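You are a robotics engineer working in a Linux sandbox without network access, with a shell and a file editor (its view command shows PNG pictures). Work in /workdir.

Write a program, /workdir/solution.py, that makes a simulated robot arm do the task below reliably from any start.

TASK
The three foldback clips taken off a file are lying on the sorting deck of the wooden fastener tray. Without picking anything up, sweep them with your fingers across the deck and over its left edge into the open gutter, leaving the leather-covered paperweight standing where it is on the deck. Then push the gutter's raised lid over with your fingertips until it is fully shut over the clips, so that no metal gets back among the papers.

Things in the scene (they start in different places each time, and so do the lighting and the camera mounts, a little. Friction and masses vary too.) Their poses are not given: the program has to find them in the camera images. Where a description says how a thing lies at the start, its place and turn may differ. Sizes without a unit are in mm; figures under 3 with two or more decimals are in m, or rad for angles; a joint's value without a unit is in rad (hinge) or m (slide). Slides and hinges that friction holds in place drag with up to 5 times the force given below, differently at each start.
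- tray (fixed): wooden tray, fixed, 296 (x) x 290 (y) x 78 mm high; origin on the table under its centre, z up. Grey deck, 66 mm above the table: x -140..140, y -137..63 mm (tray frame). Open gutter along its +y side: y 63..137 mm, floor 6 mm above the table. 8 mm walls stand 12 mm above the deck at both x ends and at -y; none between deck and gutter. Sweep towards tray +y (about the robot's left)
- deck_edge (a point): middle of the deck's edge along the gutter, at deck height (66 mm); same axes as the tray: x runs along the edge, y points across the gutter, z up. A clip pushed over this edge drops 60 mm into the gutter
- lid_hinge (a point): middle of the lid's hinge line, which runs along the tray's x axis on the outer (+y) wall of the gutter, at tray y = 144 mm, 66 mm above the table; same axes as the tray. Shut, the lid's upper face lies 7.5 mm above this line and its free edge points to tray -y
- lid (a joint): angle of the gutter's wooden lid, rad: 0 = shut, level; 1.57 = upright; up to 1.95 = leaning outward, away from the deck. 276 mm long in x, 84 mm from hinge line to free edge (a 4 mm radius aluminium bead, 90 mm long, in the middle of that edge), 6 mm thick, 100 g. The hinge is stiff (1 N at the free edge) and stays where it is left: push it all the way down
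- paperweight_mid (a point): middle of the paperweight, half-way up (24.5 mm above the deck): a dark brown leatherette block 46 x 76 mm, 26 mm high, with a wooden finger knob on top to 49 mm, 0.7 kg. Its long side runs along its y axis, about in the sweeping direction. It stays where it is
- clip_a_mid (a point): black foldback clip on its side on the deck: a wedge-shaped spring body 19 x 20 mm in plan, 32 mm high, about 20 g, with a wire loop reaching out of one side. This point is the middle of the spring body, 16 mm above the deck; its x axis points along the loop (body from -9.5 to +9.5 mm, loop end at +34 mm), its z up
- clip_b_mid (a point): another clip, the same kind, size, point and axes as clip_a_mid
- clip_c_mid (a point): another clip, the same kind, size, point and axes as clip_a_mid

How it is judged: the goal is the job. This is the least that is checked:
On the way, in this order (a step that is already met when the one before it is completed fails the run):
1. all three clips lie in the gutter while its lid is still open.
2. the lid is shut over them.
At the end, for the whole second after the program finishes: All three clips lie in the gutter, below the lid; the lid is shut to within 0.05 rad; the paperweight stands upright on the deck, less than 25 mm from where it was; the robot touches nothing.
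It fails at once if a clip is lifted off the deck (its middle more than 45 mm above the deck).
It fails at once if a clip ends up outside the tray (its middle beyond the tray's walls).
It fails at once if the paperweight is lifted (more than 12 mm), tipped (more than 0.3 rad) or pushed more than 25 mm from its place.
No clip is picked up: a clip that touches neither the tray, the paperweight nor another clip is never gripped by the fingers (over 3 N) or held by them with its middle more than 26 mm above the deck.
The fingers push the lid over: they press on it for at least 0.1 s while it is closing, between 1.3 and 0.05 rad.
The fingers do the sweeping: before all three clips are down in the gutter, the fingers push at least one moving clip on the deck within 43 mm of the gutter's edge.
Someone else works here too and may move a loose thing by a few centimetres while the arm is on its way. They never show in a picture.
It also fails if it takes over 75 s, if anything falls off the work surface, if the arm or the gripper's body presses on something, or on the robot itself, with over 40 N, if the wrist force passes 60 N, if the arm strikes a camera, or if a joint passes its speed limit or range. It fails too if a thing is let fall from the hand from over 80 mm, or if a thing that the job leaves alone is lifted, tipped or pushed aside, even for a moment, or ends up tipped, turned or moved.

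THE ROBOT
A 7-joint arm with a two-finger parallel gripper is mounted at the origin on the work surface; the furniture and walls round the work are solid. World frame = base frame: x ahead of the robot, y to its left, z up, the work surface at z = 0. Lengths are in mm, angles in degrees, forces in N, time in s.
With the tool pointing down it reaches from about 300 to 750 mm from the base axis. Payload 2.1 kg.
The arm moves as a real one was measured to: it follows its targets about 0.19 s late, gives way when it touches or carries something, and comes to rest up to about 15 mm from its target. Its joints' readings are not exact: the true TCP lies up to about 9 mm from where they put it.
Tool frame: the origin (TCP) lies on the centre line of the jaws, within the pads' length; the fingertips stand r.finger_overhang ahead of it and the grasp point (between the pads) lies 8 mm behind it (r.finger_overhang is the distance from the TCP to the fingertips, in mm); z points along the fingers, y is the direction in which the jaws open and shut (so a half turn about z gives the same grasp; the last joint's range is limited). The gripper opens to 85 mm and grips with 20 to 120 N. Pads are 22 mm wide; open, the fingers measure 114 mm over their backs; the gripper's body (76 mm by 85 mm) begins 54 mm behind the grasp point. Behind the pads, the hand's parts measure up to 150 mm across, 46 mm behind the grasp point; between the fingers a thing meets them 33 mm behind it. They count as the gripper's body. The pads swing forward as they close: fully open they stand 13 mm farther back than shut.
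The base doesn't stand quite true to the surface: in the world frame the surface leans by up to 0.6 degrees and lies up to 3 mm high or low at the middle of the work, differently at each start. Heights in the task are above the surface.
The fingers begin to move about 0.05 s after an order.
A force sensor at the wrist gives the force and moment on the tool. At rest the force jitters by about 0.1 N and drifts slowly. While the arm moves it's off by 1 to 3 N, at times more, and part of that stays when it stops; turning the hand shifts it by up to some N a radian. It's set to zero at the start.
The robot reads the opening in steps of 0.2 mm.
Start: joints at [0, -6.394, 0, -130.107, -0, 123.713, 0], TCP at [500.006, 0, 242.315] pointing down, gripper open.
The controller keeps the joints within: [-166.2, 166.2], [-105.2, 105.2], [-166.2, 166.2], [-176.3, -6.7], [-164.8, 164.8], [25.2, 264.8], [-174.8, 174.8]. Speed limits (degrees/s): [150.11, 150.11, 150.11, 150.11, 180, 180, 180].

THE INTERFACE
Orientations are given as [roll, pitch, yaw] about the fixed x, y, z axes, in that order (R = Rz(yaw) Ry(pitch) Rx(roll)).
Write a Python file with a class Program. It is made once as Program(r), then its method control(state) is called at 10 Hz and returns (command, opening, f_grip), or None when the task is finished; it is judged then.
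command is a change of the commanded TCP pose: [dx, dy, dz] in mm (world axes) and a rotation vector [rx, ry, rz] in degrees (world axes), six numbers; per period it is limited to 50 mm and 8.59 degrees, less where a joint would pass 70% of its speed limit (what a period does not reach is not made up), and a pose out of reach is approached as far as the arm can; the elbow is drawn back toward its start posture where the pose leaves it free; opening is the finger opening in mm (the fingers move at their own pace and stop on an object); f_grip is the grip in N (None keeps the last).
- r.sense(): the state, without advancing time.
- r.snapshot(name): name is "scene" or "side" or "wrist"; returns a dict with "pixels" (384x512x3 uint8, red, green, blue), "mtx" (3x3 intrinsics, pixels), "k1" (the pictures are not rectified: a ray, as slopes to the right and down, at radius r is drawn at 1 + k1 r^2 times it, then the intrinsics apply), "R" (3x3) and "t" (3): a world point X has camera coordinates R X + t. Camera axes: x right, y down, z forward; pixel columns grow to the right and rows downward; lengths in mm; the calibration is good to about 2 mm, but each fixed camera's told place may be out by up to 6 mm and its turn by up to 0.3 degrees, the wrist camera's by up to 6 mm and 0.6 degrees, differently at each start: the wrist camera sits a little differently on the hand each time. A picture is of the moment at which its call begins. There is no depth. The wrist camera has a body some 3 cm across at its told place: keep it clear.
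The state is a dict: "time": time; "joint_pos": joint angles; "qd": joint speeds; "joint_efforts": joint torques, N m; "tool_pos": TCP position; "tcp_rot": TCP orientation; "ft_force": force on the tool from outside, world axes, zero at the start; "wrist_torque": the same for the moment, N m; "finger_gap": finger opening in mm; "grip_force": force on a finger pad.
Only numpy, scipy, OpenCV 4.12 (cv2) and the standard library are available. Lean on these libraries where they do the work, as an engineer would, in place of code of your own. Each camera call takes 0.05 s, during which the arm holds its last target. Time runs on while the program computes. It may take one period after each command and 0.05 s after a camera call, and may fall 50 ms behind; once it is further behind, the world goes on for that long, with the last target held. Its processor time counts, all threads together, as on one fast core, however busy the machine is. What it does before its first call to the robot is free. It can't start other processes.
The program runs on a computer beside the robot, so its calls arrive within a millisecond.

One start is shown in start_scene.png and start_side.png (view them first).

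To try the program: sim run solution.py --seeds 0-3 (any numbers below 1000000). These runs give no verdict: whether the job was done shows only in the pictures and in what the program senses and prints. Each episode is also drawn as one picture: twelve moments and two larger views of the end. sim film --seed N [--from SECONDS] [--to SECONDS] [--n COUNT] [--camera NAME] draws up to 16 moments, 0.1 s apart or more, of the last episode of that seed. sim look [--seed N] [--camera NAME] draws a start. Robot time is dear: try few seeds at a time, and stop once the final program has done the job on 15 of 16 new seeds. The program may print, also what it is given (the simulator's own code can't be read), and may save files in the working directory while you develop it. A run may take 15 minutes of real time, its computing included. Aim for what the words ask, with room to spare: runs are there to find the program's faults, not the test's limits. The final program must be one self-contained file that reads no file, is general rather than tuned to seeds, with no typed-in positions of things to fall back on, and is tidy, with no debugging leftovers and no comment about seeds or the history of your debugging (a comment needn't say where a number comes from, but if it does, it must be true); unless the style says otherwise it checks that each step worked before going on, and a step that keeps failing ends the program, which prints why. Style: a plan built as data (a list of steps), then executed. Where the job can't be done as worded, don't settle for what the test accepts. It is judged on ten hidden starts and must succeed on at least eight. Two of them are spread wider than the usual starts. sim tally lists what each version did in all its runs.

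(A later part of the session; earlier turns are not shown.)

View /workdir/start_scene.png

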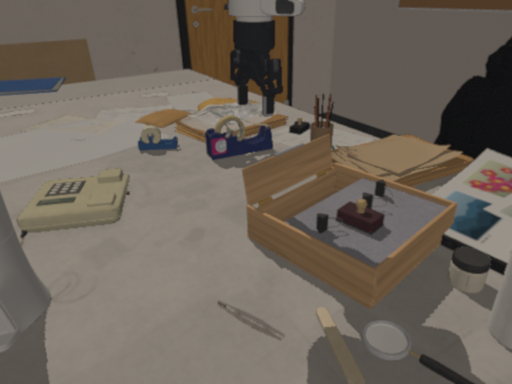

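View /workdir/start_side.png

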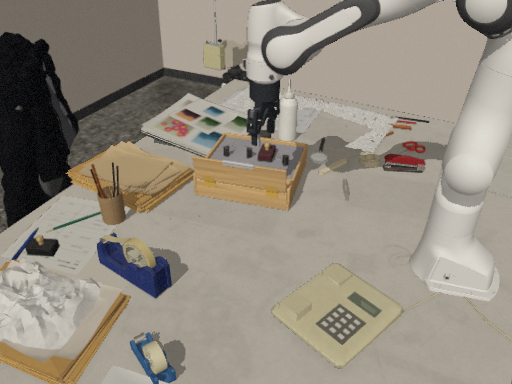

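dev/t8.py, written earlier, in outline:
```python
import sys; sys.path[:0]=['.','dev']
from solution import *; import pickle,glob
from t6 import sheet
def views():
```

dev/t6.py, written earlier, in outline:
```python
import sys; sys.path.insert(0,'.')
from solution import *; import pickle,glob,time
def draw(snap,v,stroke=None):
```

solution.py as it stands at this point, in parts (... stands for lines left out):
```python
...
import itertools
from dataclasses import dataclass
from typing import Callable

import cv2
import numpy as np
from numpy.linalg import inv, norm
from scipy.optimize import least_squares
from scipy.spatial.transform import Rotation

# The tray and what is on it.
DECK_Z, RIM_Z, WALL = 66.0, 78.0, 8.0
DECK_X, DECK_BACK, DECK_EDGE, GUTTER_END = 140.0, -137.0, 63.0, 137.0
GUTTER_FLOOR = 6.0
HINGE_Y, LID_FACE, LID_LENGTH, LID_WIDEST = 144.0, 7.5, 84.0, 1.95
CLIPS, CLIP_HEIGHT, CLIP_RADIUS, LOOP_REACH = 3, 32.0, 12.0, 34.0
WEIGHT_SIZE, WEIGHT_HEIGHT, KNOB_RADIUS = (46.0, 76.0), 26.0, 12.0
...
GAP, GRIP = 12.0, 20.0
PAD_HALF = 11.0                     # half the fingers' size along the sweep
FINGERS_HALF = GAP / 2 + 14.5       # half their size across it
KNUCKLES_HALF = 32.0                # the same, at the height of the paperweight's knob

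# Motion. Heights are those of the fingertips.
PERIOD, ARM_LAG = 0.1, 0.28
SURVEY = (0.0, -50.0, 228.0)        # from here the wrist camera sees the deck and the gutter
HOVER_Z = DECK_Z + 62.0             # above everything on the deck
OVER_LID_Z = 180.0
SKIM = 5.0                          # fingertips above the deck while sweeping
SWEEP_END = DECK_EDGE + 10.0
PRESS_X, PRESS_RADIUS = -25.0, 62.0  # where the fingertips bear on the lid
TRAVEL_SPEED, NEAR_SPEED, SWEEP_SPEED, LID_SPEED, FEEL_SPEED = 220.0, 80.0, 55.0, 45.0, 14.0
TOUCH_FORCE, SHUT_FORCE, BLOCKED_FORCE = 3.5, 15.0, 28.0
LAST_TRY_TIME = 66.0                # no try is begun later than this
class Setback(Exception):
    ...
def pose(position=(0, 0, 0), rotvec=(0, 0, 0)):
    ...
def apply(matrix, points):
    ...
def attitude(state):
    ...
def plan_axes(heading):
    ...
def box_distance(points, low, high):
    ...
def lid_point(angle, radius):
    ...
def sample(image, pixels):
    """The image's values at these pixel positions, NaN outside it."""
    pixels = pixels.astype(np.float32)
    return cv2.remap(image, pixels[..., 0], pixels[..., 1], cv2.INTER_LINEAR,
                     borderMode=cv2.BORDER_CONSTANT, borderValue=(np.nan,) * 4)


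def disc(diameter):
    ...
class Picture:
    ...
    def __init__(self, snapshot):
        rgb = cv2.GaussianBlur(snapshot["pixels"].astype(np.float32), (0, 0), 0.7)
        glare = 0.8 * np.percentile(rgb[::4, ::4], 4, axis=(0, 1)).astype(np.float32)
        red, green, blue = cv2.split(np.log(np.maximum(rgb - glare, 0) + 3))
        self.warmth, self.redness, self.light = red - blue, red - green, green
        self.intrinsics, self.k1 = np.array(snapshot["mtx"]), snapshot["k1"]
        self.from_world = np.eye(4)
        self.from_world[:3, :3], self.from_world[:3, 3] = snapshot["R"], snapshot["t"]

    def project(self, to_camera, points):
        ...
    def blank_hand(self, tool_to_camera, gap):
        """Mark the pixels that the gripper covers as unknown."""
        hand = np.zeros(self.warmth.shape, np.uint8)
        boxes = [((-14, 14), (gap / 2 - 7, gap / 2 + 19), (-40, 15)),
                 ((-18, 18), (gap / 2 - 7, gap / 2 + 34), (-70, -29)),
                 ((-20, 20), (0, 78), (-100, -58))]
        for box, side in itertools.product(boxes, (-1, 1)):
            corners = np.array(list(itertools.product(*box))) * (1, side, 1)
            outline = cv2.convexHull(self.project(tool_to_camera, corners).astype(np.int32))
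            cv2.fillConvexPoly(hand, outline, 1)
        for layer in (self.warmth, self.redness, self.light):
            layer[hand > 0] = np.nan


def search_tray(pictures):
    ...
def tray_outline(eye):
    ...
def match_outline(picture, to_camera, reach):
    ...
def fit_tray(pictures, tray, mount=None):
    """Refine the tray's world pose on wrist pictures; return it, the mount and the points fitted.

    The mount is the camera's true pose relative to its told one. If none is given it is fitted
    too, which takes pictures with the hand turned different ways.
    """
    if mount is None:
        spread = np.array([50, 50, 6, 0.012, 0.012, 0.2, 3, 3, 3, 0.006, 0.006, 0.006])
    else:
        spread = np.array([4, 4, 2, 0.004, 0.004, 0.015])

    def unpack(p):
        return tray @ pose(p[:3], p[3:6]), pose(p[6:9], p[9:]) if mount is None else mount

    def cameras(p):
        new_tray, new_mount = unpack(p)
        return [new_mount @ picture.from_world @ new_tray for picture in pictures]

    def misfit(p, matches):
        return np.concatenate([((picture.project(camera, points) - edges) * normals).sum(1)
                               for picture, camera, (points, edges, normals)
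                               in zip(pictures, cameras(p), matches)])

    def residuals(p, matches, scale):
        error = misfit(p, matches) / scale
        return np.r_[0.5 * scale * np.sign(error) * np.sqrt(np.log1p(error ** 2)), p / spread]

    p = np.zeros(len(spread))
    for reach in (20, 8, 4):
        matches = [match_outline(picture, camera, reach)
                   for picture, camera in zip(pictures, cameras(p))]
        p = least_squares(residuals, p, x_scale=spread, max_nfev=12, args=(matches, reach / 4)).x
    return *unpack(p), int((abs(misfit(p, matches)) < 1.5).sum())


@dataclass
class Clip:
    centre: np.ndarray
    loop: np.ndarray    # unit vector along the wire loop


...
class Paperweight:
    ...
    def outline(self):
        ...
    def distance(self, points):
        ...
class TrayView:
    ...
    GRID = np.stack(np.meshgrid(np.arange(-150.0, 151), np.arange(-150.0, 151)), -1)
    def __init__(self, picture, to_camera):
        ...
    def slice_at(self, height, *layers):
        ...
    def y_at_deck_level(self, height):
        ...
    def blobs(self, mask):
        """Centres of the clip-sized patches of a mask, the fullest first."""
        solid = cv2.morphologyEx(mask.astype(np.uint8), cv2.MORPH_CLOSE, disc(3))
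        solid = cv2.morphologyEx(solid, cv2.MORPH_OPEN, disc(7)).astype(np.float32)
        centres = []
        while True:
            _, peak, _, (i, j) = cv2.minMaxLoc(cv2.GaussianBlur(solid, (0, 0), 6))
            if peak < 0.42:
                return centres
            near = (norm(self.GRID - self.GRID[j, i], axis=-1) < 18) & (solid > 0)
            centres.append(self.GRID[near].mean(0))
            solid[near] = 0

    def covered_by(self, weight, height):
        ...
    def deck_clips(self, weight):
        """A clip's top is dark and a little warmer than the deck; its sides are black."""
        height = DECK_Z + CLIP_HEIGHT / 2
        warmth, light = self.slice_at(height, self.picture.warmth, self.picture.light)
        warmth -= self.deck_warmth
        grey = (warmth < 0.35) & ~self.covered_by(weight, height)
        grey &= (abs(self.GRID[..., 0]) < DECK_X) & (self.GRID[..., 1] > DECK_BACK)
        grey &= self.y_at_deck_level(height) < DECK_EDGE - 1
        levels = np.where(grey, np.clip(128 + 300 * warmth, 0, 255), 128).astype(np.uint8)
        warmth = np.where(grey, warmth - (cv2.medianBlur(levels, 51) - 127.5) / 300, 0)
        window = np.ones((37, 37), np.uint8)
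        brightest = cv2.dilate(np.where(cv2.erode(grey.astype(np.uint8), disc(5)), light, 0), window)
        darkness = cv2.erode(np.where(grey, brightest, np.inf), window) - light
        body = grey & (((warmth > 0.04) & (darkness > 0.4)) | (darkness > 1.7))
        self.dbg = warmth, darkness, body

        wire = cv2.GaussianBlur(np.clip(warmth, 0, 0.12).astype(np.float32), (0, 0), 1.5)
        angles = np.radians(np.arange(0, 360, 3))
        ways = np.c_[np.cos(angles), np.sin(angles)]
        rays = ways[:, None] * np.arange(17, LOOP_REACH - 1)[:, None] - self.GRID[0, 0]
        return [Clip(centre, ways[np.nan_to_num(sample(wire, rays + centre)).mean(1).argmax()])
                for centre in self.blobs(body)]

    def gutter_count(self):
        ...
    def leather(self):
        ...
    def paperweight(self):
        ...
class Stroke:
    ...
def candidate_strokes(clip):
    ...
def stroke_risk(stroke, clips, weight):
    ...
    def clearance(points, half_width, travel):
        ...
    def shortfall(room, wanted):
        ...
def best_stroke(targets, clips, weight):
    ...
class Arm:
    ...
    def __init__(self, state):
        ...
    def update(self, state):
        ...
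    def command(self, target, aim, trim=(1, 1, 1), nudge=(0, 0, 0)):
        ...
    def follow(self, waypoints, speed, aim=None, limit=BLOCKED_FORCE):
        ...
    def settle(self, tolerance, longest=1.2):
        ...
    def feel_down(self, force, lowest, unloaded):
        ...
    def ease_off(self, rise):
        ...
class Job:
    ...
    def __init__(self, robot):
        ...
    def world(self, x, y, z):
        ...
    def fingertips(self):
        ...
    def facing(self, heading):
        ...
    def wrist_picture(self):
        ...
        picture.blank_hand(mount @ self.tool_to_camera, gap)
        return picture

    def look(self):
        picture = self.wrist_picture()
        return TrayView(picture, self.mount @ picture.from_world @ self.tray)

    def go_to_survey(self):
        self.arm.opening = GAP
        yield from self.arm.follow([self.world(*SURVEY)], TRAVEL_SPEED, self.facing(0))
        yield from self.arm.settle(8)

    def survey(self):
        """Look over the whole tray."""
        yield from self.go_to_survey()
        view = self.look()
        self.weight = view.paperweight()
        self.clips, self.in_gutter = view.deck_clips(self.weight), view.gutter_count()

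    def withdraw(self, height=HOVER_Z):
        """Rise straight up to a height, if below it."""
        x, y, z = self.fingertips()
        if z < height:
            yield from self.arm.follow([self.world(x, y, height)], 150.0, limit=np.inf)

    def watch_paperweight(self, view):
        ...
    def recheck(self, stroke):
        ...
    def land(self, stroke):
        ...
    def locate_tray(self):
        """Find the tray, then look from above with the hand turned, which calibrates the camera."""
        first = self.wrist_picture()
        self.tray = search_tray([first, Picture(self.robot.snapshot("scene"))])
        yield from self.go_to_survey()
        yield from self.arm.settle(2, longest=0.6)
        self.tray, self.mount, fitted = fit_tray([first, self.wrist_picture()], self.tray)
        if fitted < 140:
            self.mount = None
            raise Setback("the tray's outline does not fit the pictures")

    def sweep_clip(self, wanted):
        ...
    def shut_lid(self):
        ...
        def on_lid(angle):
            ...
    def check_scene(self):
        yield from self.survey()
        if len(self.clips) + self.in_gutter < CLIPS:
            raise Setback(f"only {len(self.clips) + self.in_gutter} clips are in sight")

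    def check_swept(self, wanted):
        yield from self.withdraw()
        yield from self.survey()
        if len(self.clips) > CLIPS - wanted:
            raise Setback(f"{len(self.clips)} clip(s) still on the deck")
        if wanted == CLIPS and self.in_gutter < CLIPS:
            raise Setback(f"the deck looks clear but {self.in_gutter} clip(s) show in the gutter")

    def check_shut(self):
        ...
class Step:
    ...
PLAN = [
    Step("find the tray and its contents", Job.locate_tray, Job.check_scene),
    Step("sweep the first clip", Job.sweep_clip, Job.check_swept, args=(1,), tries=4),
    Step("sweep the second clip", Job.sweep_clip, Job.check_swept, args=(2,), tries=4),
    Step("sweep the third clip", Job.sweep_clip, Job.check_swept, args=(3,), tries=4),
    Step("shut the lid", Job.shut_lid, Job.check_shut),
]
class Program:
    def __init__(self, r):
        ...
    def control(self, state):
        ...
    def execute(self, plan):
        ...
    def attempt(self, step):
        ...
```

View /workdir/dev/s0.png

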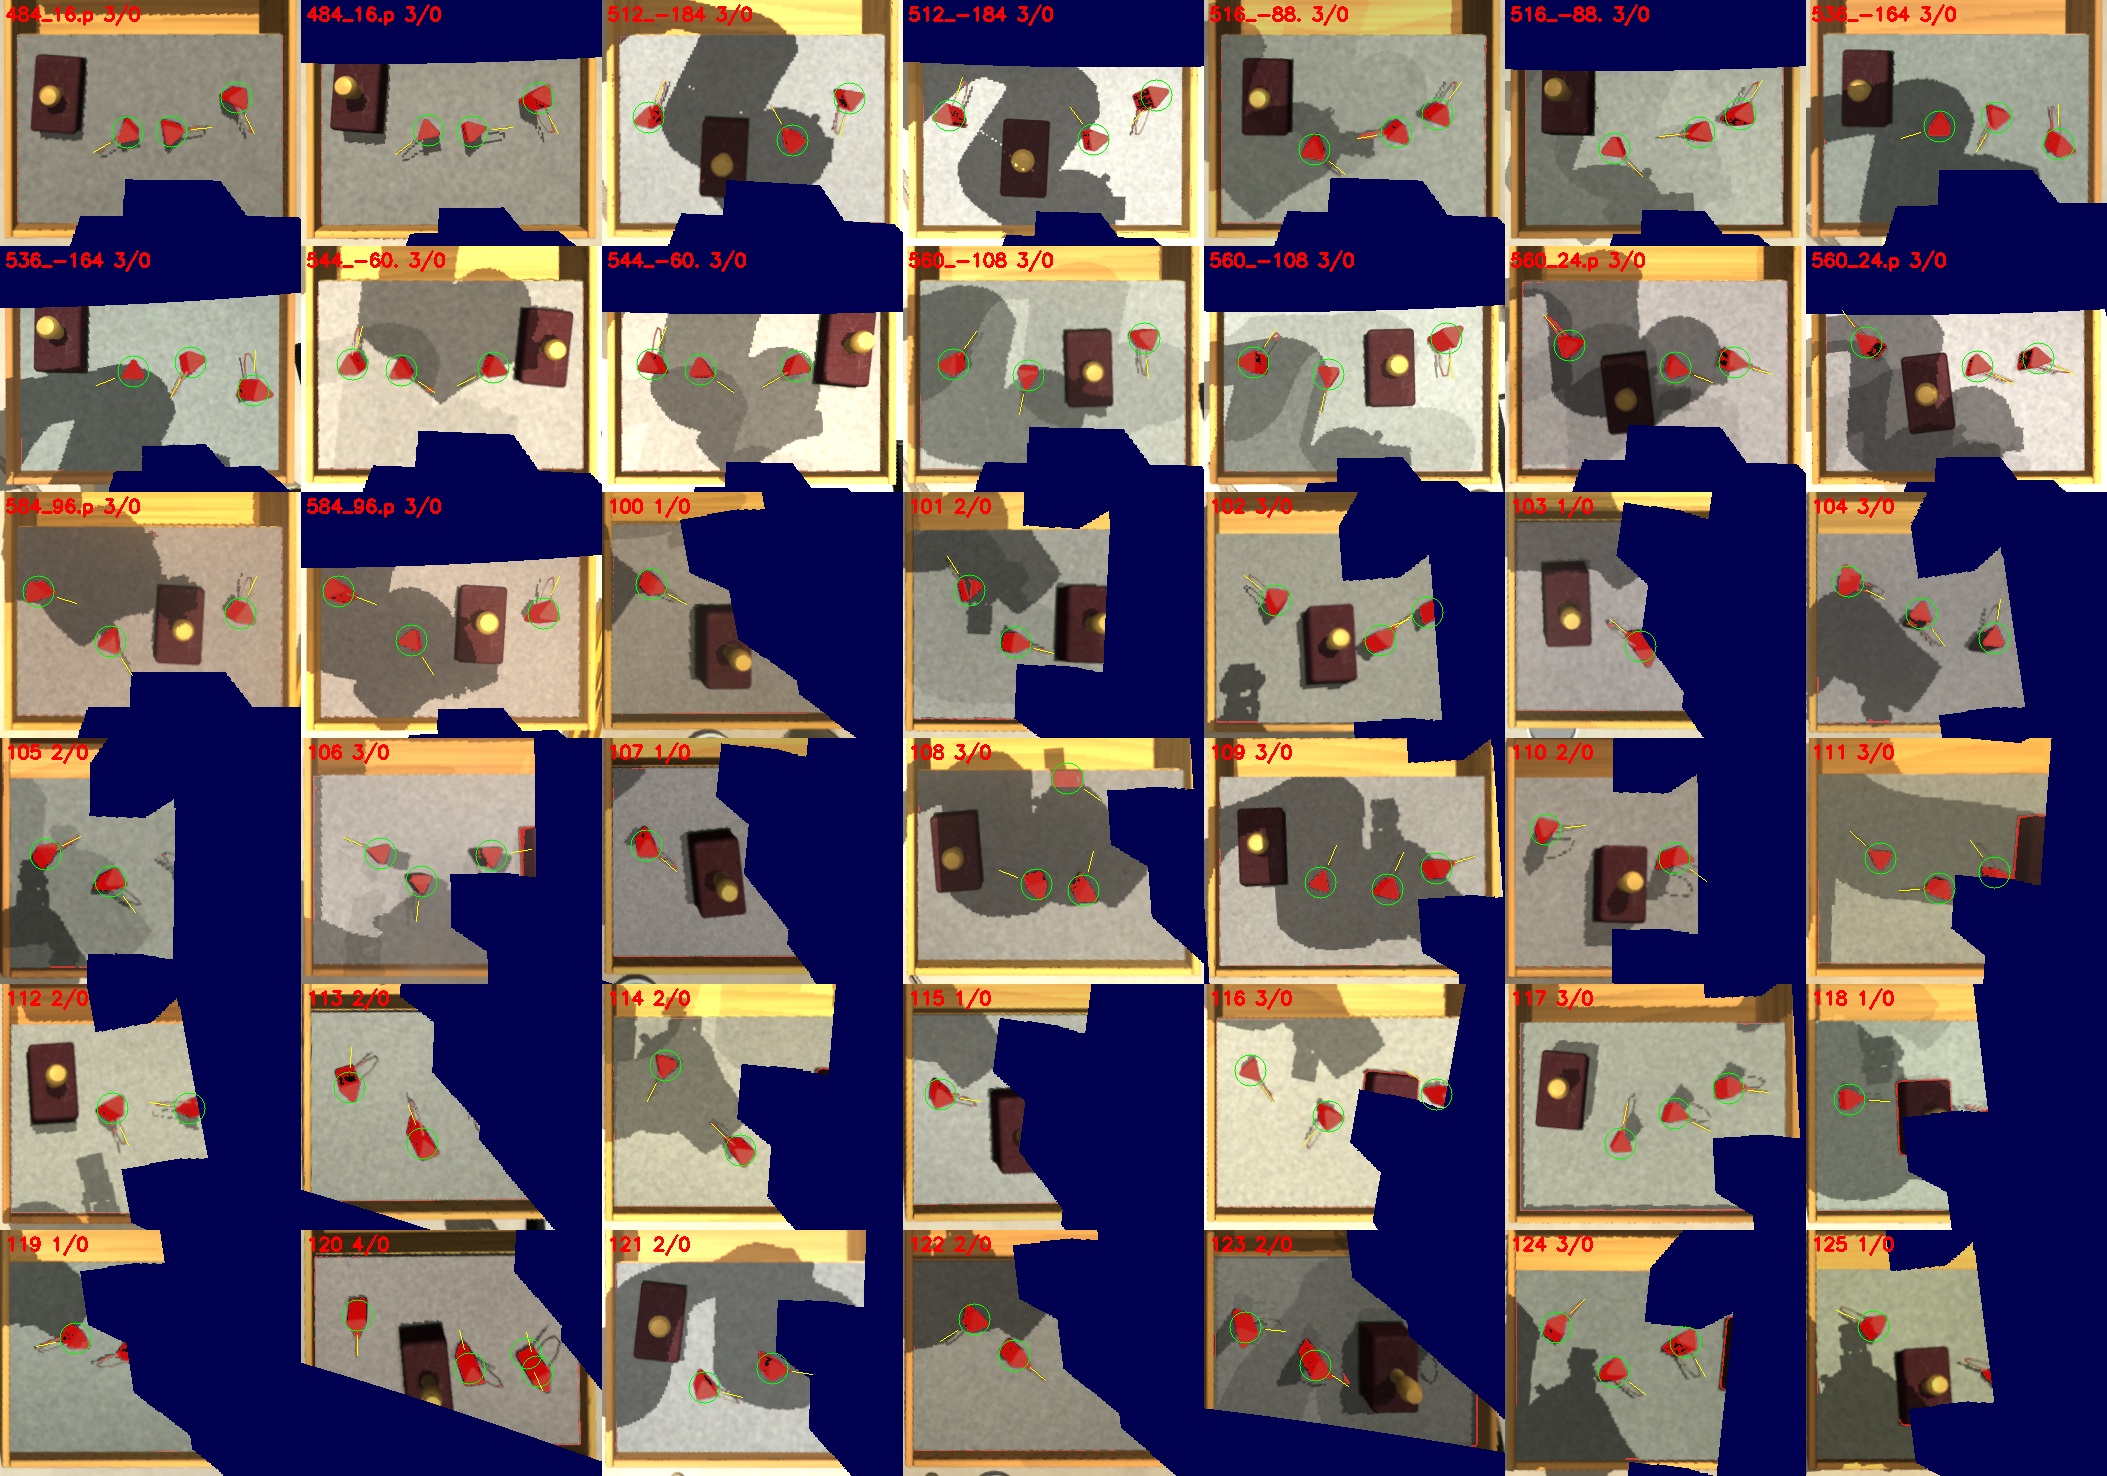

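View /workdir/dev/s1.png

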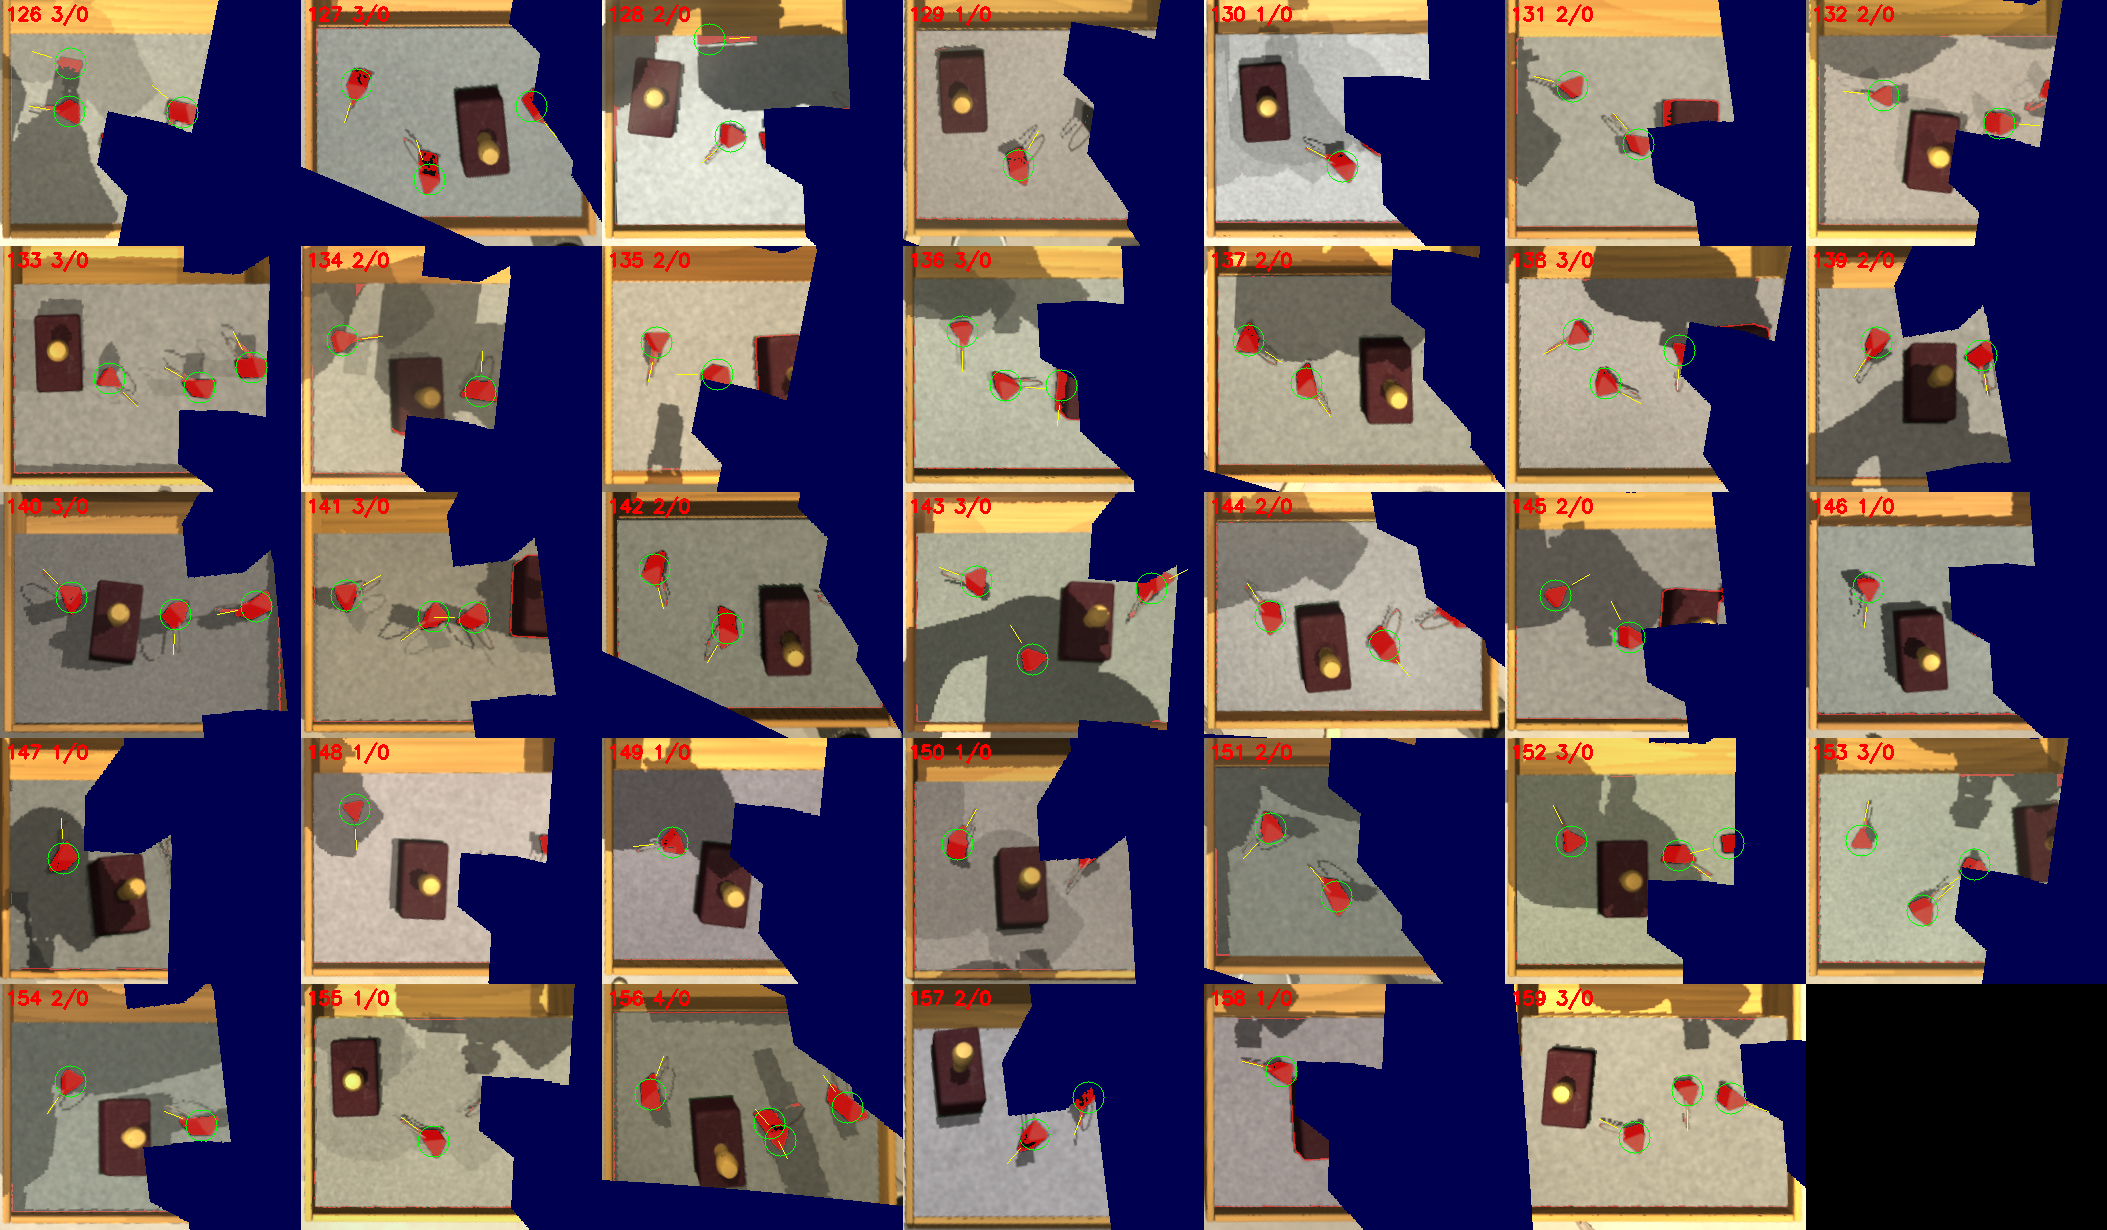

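```bash
cd /workdir; python3 - <<'E'
s=open('solution.py').read()
s=s.replace("""        return [Clip(centre, ways[np.nan_to_num(sample(wire, rays + centre)).mean(1).argmax()])
                for centre in self.blobs(body)]
""","""        clips = []
        for centre in self.blobs(body):
            loop = np.median(np.nan_to_num(sample(wire, rays + centre)), axis=1)
            loop = gaussian_filter1d(loop, 1, mode="wrap")
            core = body & (norm(self.GRID - centre, axis=-1) < CLIP_RADIUS)
            evidence = core.sum() / 300 * np.minimum(darkness[core], 1.2).mean() + 20 * loop.max()
            clips.append(Clip(centre, ways[loop.argmax()], evidence))
        return clips
""")
s=s.replace("from scipy.optimize","from scipy.ndimage import gaussian_filter1d\nfrom scipy.optimize")
s=s.replace("    loop: np.ndarray    # unit vector along the wire loop\n","    loop: np.ndarray    # unit vector along the wire loop\n    evidence: float     # how much more like a clip than like a shadow it looks\n")
s=s.replace("cv2.MORPH_CLOSE, disc(3)","cv2.MORPH_CLOSE, disc(5)").replace("axis=-1) < 18) & (solid","axis=-1) < 20) & (solid")
s=s.replace("((-14, 14), (gap / 2 - 7, gap / 2 + 19), (-40, 15))","((-13, 13), (gap / 2 - 7, gap / 2 + 18), (-40, 13))")
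s=s.replace("SURVEY = (0.0, -50.0, 228.0)        # from here the wrist camera sees the deck and the gutter\n",
"""VIEWPOINTS = [(0, -62, 252),        # over the whole tray; the others are for a clip that is hidden:
              (40, -5, 252),        # down into the gutter,
              (-40, -105, 252)]     # and at the back of the deck
""")
a=s.index("    def go_to_survey"); b=s.index("    def withdraw")
s=s[:a]+'''    def go_to_viewpoint(self, viewpoint):
        self.arm.opening = GAP
        yield from self.arm.follow([self.world(*viewpoint)], TRAVEL_SPEED, self.facing(0))
        yield from self.arm.settle(8)

    def survey(self, viewpoints=VIEWPOINTS):
        """Look over the tray, from one viewpoint after another until every clip is accounted for."""
        seen, self.in_gutter = [], 0
        for viewpoint in viewpoints:
            yield from self.go_to_viewpoint(viewpoint)
            view = self.look()
            if viewpoint is viewpoints[0]:
                self.weight = view.paperweight()
            seen += [clip for clip in view.deck_clips(self.weight)
                     if all(norm(clip.centre - other.centre) > 15 for other in seen)]
            self.in_gutter = min(max(self.in_gutter, view.gutter_count()), CLIPS)
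            self.clips = sorted(seen, key=lambda clip: -clip.evidence)[:CLIPS - self.in_gutter]
            if len(self.clips) + self.in_gutter == CLIPS:
                return

'''+s[b:]
s=s.replace("yield from self.go_to_survey()","yield from self.go_to_viewpoint(VIEWPOINTS[0])")
s=s.replace("""        yield from self.survey()
        if self.lid_height > 3.5""","""        yield from self.survey(VIEWPOINTS[:1])
        if self.lid_height > 3.5""")
open('solution.py','w').write(s)
E
python3 - <<'E'
import sys; sys.path[:0]=['.','dev']
from t8 import *
for n,v,w,px in views():
    print(n,[(round(c.evidence,2),int(c.centre[1])) for c in v.deck_clips(w)].__repr__().replace('np.float32','').replace('np.float64',''))
E
cat > dev/tail.py <<'E'

# ---- development logging
import pickle
class Spy:
    def __init__(s,r): s.r=r; s.finger_overhang=r.finger_overhang; s.snaps=[]
    def sense(s): return s.r.sense()
    def snapshot(s,n):
        t=s.r.sense()['time']; d=s.r.snapshot(n); s.snaps.append([t,n,d,None]); return d
_P=Program
class Program(_P):
    def __init__(s,r):
        s.spy=Spy(r); s.log=[]; s.ev=[]; super().__init__(s.spy)
        j=s.job; land=j.land
        def l2(st):
            print('  t=%.1f stroke clip'%j.arm.time,st.clip.centre.round(),'loop',np.degrees(np.arctan2(*st.clip.loop[::-1])).round(),'hd',np.degrees(st.heading).round(),'start',st.start.round(),st.from_wall,'pw',j.weight.centre.round(),'risk %.1f'%stroke_risk(st,[st.clip],j.weight))
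            yield from land(st)
            print('     landed herr %.1f at'%j.height_error,j.fingertips().round(1))
        j.land=l2
    def control(s,st):
        c=super().control(st); j=s.job
        for sn in s.spy.snaps:
            if sn[3] is None: sn[3]=(j.tray,j.mount,j.weight,j.tool_to_camera)
        if j.tray is not None:
            o=j.world(0,0,0)-j.tray[:3,3]
            s.log.append((st['time'],*j.fingertips(),*apply(inv(j.tray),j.arm.target-o),*st['ft_force'],st['grip_force'],st['finger_gap']))
        if c is None:
            name='%d_%d'%tuple(j.tray[:2,3]); print('  log',name,'lid',j.lid_height,'pw',j.weight and j.weight.centre.round(1),'maxgrip',max(l[10] for l in s.log))
            pickle.dump((s.spy.snaps,s.log),open('/workdir/dev/r_%s.pkl'%name,'wb'))
        return c
E
cat solution.py dev/tail.py > dev/logged.py; sim run dev/logged.py --seeds 0-1
```

```text
484_16.pkl [((2.33), -2), ((2.61), -36), ((2.67), -36)]
484_16.pkl [((2.38), -3), ((1.93), -35), ((2.09), -35)]
512_-184.pkl [((2.41), -21), ((2.13), -3), ((2.55), -44)]
512_-184.pkl [((2.3), -20), ((2.11), -2), ((2.58), -44)]
516_-88.pkl [((2.16), -18), ((2.53), -37), ((2.3), -53)]
516_-88.pkl [((2.17), -19), ((2.33), -36), ((2.69), -52)]
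536_-164.pkl [((2.36), -49), ((2.85), -21), ((2.91), -30)]
536_-164.pkl [((2.55), -48), ((3.02), -20), ((2.31), -30)]
544_-60.pkl [((2.17), -23), ((2.27), -26), ((2.41), -28)]
544_-60.pkl [((2.19), -22), ((2.74), -24), ((2.17), -27)]
560_-108.pkl [((2.11), 3), ((3.15), -22), ((1.82), -33)]
560_-108.pkl [((2.51), 2), ((2.58), -21), ((2.52), -32)]
560_24.pkl [((2.63), -1), ((2.6), -18), ((2.85), -26)]
560_24.pkl [((2.71), -24), ((2.8), -4), ((2.24), -17)]
584_96.pkl [((1.9), -25), ((2.17), -3), ((1.97), -54)]
584_96.pkl [((2.23), -25), ((2.55), -4), ((2.08), -53)]
100 [((2.54), 3)]
101 [((2.76), -55), ((2.29), -2)]
102 [((2.6), -52), ((2.1), -13), ((2.02), -25)]
103 [((1.93), -59)]
104 [((2.07), 6), ((1.57), -27), ((1.62), -51)]
105 [((2.06), -47), ((2.89), -20)]
106 [((0.8), -21), ((1.64), -19), ((1.36), -49)]
107 [((2.67), -11)]
108 [((2.1), -51), ((1.91), -56), ((1.75), 54)]
109 [((2.76), -35), ((2.12), -55), ((1.75), -49)]
110 [((1.99), -24), ((2.28), 4)]
111 [((2.68), -55), ((2.27), -25), ((1.53), -39)]
112 [((2.13), -29), ((2.23), -28)]
113 [((3.48), -62), ((1.91), -3)]
114 [((2.27), -71), ((2.26), 13)]
115 [((2.42), -15)]
116 [((2.03), -37), ((1.99), -14), ((2.38), 8)]
117 [((3.22), -8), ((2.9), -33), ((2.71), -63)]
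118 [((2.25), -19)]
119 [((2.37), -12)]
120 [((2.69), -45), ((2.98), -42), ((2.3), 9)]
121 [((2.63), -41), ((2.5), -61)]
122 [((2.76), -29), ((2.34), 5)]
123 [((2.66), -2), ((2.83), -38)]
124 [((2.48), -18), ((2.45), -45), ((3.01), -1)]
125 [((2.14), -1)]
126 [((1.58), -16), ((2.69), -15), ((0.66), 31)]
127 [((2.47), 11), ((2.81), -72), ((0.88), -11)]
128 [((2.38), -40), ((1.76), 55)]
129 [((1.85), -70)]
130 [((2.64), -69)]
131 [((2.26), -48), ((2.46), 8), ((1.21), -17)]
132 [((1.6), -28), ((1.67), 0)]
133 [((2.59), -25), ((2.54), -45), ((2.52), -37)]
134 [((1.93), -49), ((2.18), 0)]
135 [((3.03), -1), ((1.37), -32)]
136 [((1.93), -44), ((2.16), 9), ((2.29), -44)]
137 [((2.4), -42), ((2.22), 1)]
138 [((2.21), -41), ((2.53), 6), ((1.65), -11)]
139 [((2.32), -1), ((2.3), -13)]
140 [((1.87), -26), ((2.12), -19), ((2.09), -10)]
141 [((2.03), -29), ((2.35), -8), ((2.5), -29)]
142 [((2.3), 18), ((2.25), -40)]
143 [((2.15), 5), ((2.35), -71), ((2.31), 0)]
144 [((2.41), -57), ((2.42), -28)]
145 [((2.44), -50), ((2.15), -8)]
146 [((2.72), 0)]
147 [((2.55), -24)]
148 [((1.34), 24)]
149 [((2.02), -9)]
150 [((2.32), -10)]
151 [((2.95), -62), ((2.33), 4)]
152 [((2.15), -21), ((2.6), -7), ((0.82), -9)]
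153 [((1.96), -77), ((1.81), -7), ((0.77), -31)]
154 [((2.64), -45), ((2.3), -1)]
155 [((2.21), -61)]
156 [((2.44), -48), ((3.33), -27), ((2.35), -14)]
157 [((1.73), -55), ((1.46), -20)]
158 [((2.57), 7)]
159 [((2.17), -58), ((2.88), -19), ((2.61), -11)]
seed 0: ran (65.7 s)
  peaks (forces smoothed over 0.04 s; joint_speed as a share of its limit): {'wrist_N': 19.5, 'joint_speed': 0.29}
  printed:
      t=5.4 stroke clip [-17. -31.] loop -162.0 hd 0.0 start [-17. -85.] False pw [-89.   7.] risk 0.0
         landed herr -1.1 at [-12.  -85.   70.5]
      t=18.3 stroke clip [102. -51.] loop 96.0 hd 0.0 start [ 102. -105.] False pw [-88.   5.] risk 0.0
         landed herr -1.9 at [ 105.2 -105.4   69.8]
      t=32.5 stroke clip [ 41. -21.] loop -120.0 hd 8.0 start [ 48. -74.] False pw [-87.   7.] risk 0.0
         landed herr -1.1 at [ 51.8 -75.2  70.1]
    53.3 s, shut the lid: a clip still shows
    64.3 s, shut the lid: a clip still shows
    Stopped: could not shut the lid: a clip still shows.
      log 529_-169 lid 2.8429045184454225 pw [-87.5   6. ] maxgrip 8.155613865237683
seed 1: ran (69.85 s)
  peaks (forces smoothed over 0.04 s; joint_speed as a share of its limit): {'wrist_N': 5.37, 'joint_speed': 0.38}
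  printed:
      t=5.9 stroke clip [ 90. -26.] loop 75.0 hd 0.0 start [ 90. -80.] False pw [ 29. -37.] risk 0.0
         landed herr -0.7 at [ 95.3 -80.9  70.3]
    19.9 s, sweep the first clip: 3 clip(s) still on the deck
      t=22.3 stroke clip [-39. -53.] loop -60.0 hd -8.0 start [ -47. -107.] False pw [ 30. -37.] risk 0.0
         landed herr -0.3 at [ -41.2 -107.7   70.4]
    36.0 s, sweep the first clip: 3 clip(s) still on the deck
    38.5 s, sweep the first clip: the clip is no longer where it was seen
      t=52.3 stroke clip [-110.   -6.] loop -15.0 hd -8.0 start [-111.  -61.] False pw [ 29. -37.] risk 0.7
         landed herr 0.3 at [-109.8  -61.1   72.1]
    65.2 s, sweep the second clip: 2 clip(s) still on the deck
    67.8 s, sweep the second clip: the clip is no longer where it was seen
    Stopped: could not sweep the second clip: time is running out.
      log 585_96 lid None pw [ 29.2 -42.1] maxgrip 2.83347962773405
seed 0 drawn, picture: /workdir/pics/film_12_0.png
seed 1 drawn, picture: /workdir/pics/film_12_1.png
2 run
```

View /workdir/pics/film_12_0.png

```bash
cd /workdir; cat > dev/show.py <<'E'
import sys; sys.path[:0]=['.','dev']
from solution import *; import pickle,glob
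from t6 import sheet
np.set_printoptions(suppress=True,precision=1,linewidth=200,threshold=100000)
S,L=pickle.load(open('dev/r_%s.pkl'%sys.argv[1],'rb')); t0,t1=map(float,sys.argv[2:4])
A=[]
for t,n,d,(tr,m,w,ttc) in S:
    if n!='wrist' or m is None or not t0<t<t1: continue
    p=Picture(d); p.blank_hand(m@ttc,12); v=TrayView(p,m@p.from_world@tr)
    im=np.clip(d['pixels'][...,::-1]*1.2,0,255).astype(np.uint8).copy()
    P=lambda xy,z:tuple(p.project(v.to_camera,[*xy,z]).round().astype(int))
    cl=v.deck_clips(w) if w else []
    for c in cl: cv2.circle(im,P(c.centre,82),2,(0,255,0),-1); cv2.line(im,P(c.centre+20*c.loop,82),P(c.centre+40*c.loop,82),(0,255,255))
    for q in (w.outline() if w else []): cv2.circle(im,P(q,90),0,(255,255,0),-1)
    for x in range(-140,141,20): cv2.circle(im,P((x,63),66),1,(255,0,0),-1)
    for sg in(-6,6): cv2.circle(im,tuple(p.project(m@ttc,[-11,sg,11]).round().astype(int)),1,(0,0,255),-1)
    cv2.putText(im,'%.1f %d/%d'%(t,len(cl),v.gutter_count()),(5,20),0,.7,(0,0,255),2); A.append(im[:290,56:456])
sheet(A,'dev/a.png',5)
if len(sys.argv)>4:
    L=np.array(L); a,b=map(float,sys.argv[4:6]); print(L[(L[:,0]>a)&(L[:,0]<b)])
E
python3 dev/show.py 585_96 0 56 0 20.5; cp dev/a.png dev/b.png; python3 dev/show.py 529_-169 0 56 43 54
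```

View /workdir/dev/b.png

View /workdir/dev/a.png

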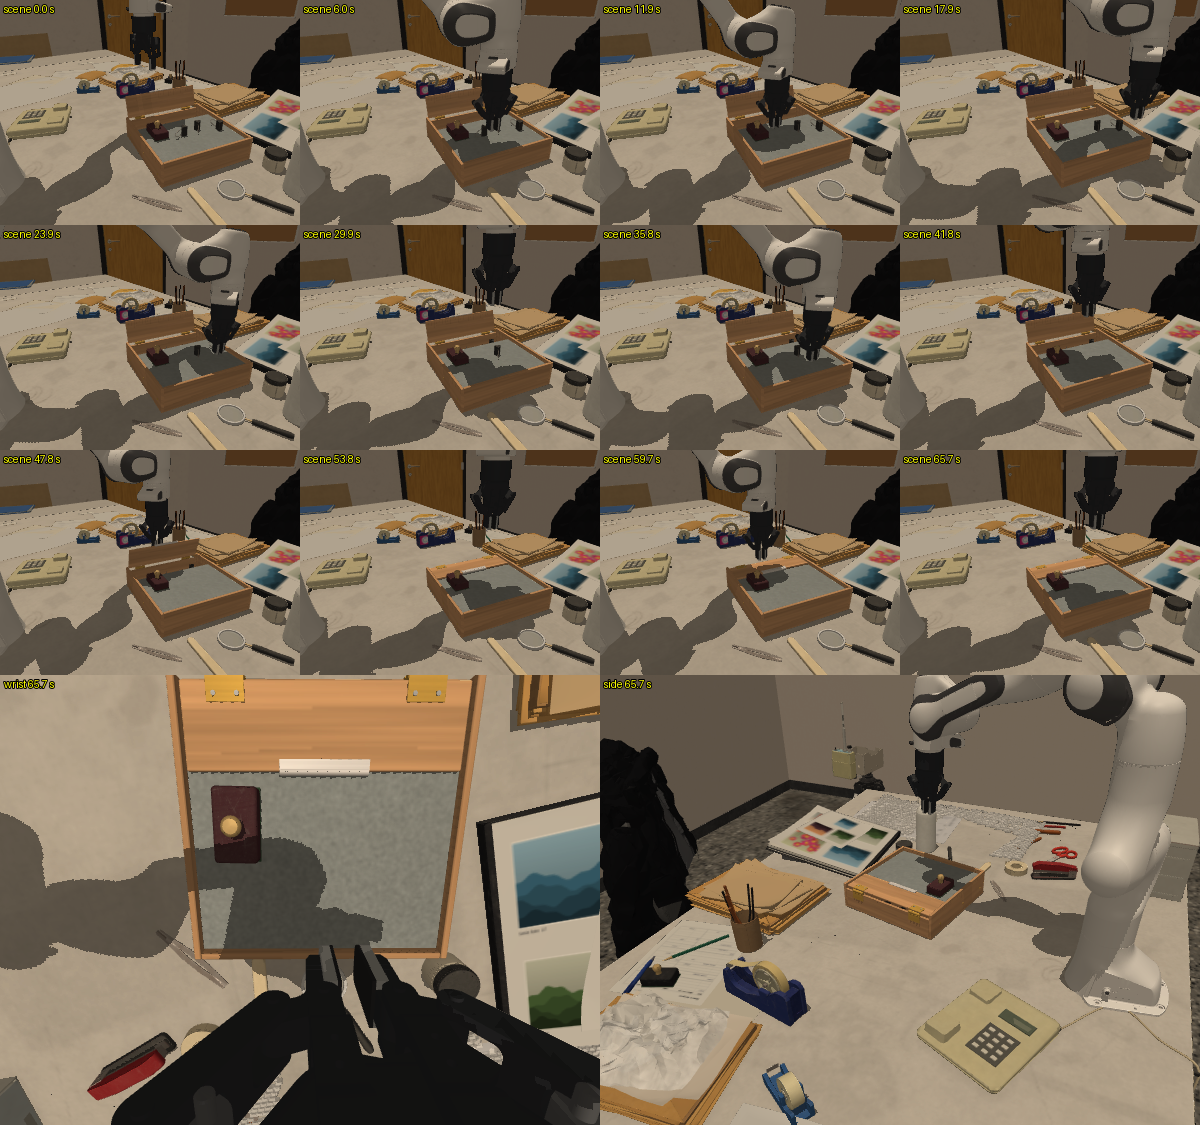

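```text
Traceback (most recent call last):
  File "/workdir/dev/show.py", line 5, in <module>
    S,L=pickle.load(open('dev/r_%s.pkl'%sys.argv[1],'rb')); t0,t1=map(float,sys.argv[2:4])
        ~~~~~~~~~~~^^^^^^^^^^^^^^^^^^^^^^^^^^^^^^^^^^^^^^^
ModuleNotFoundError: No module named 'program'
Traceback (most recent call last):
  File "/workdir/dev/show.py", line 5, in <module>
    S,L=pickle.load(open('dev/r_%s.pkl'%sys.argv[1],'rb')); t0,t1=map(float,sys.argv[2:4])
        ~~~~~~~~~~~^^^^^^^^^^^^^^^^^^^^^^^^^^^^^^^^^^^^^^^
ModuleNotFoundError: No module named 'program'
```

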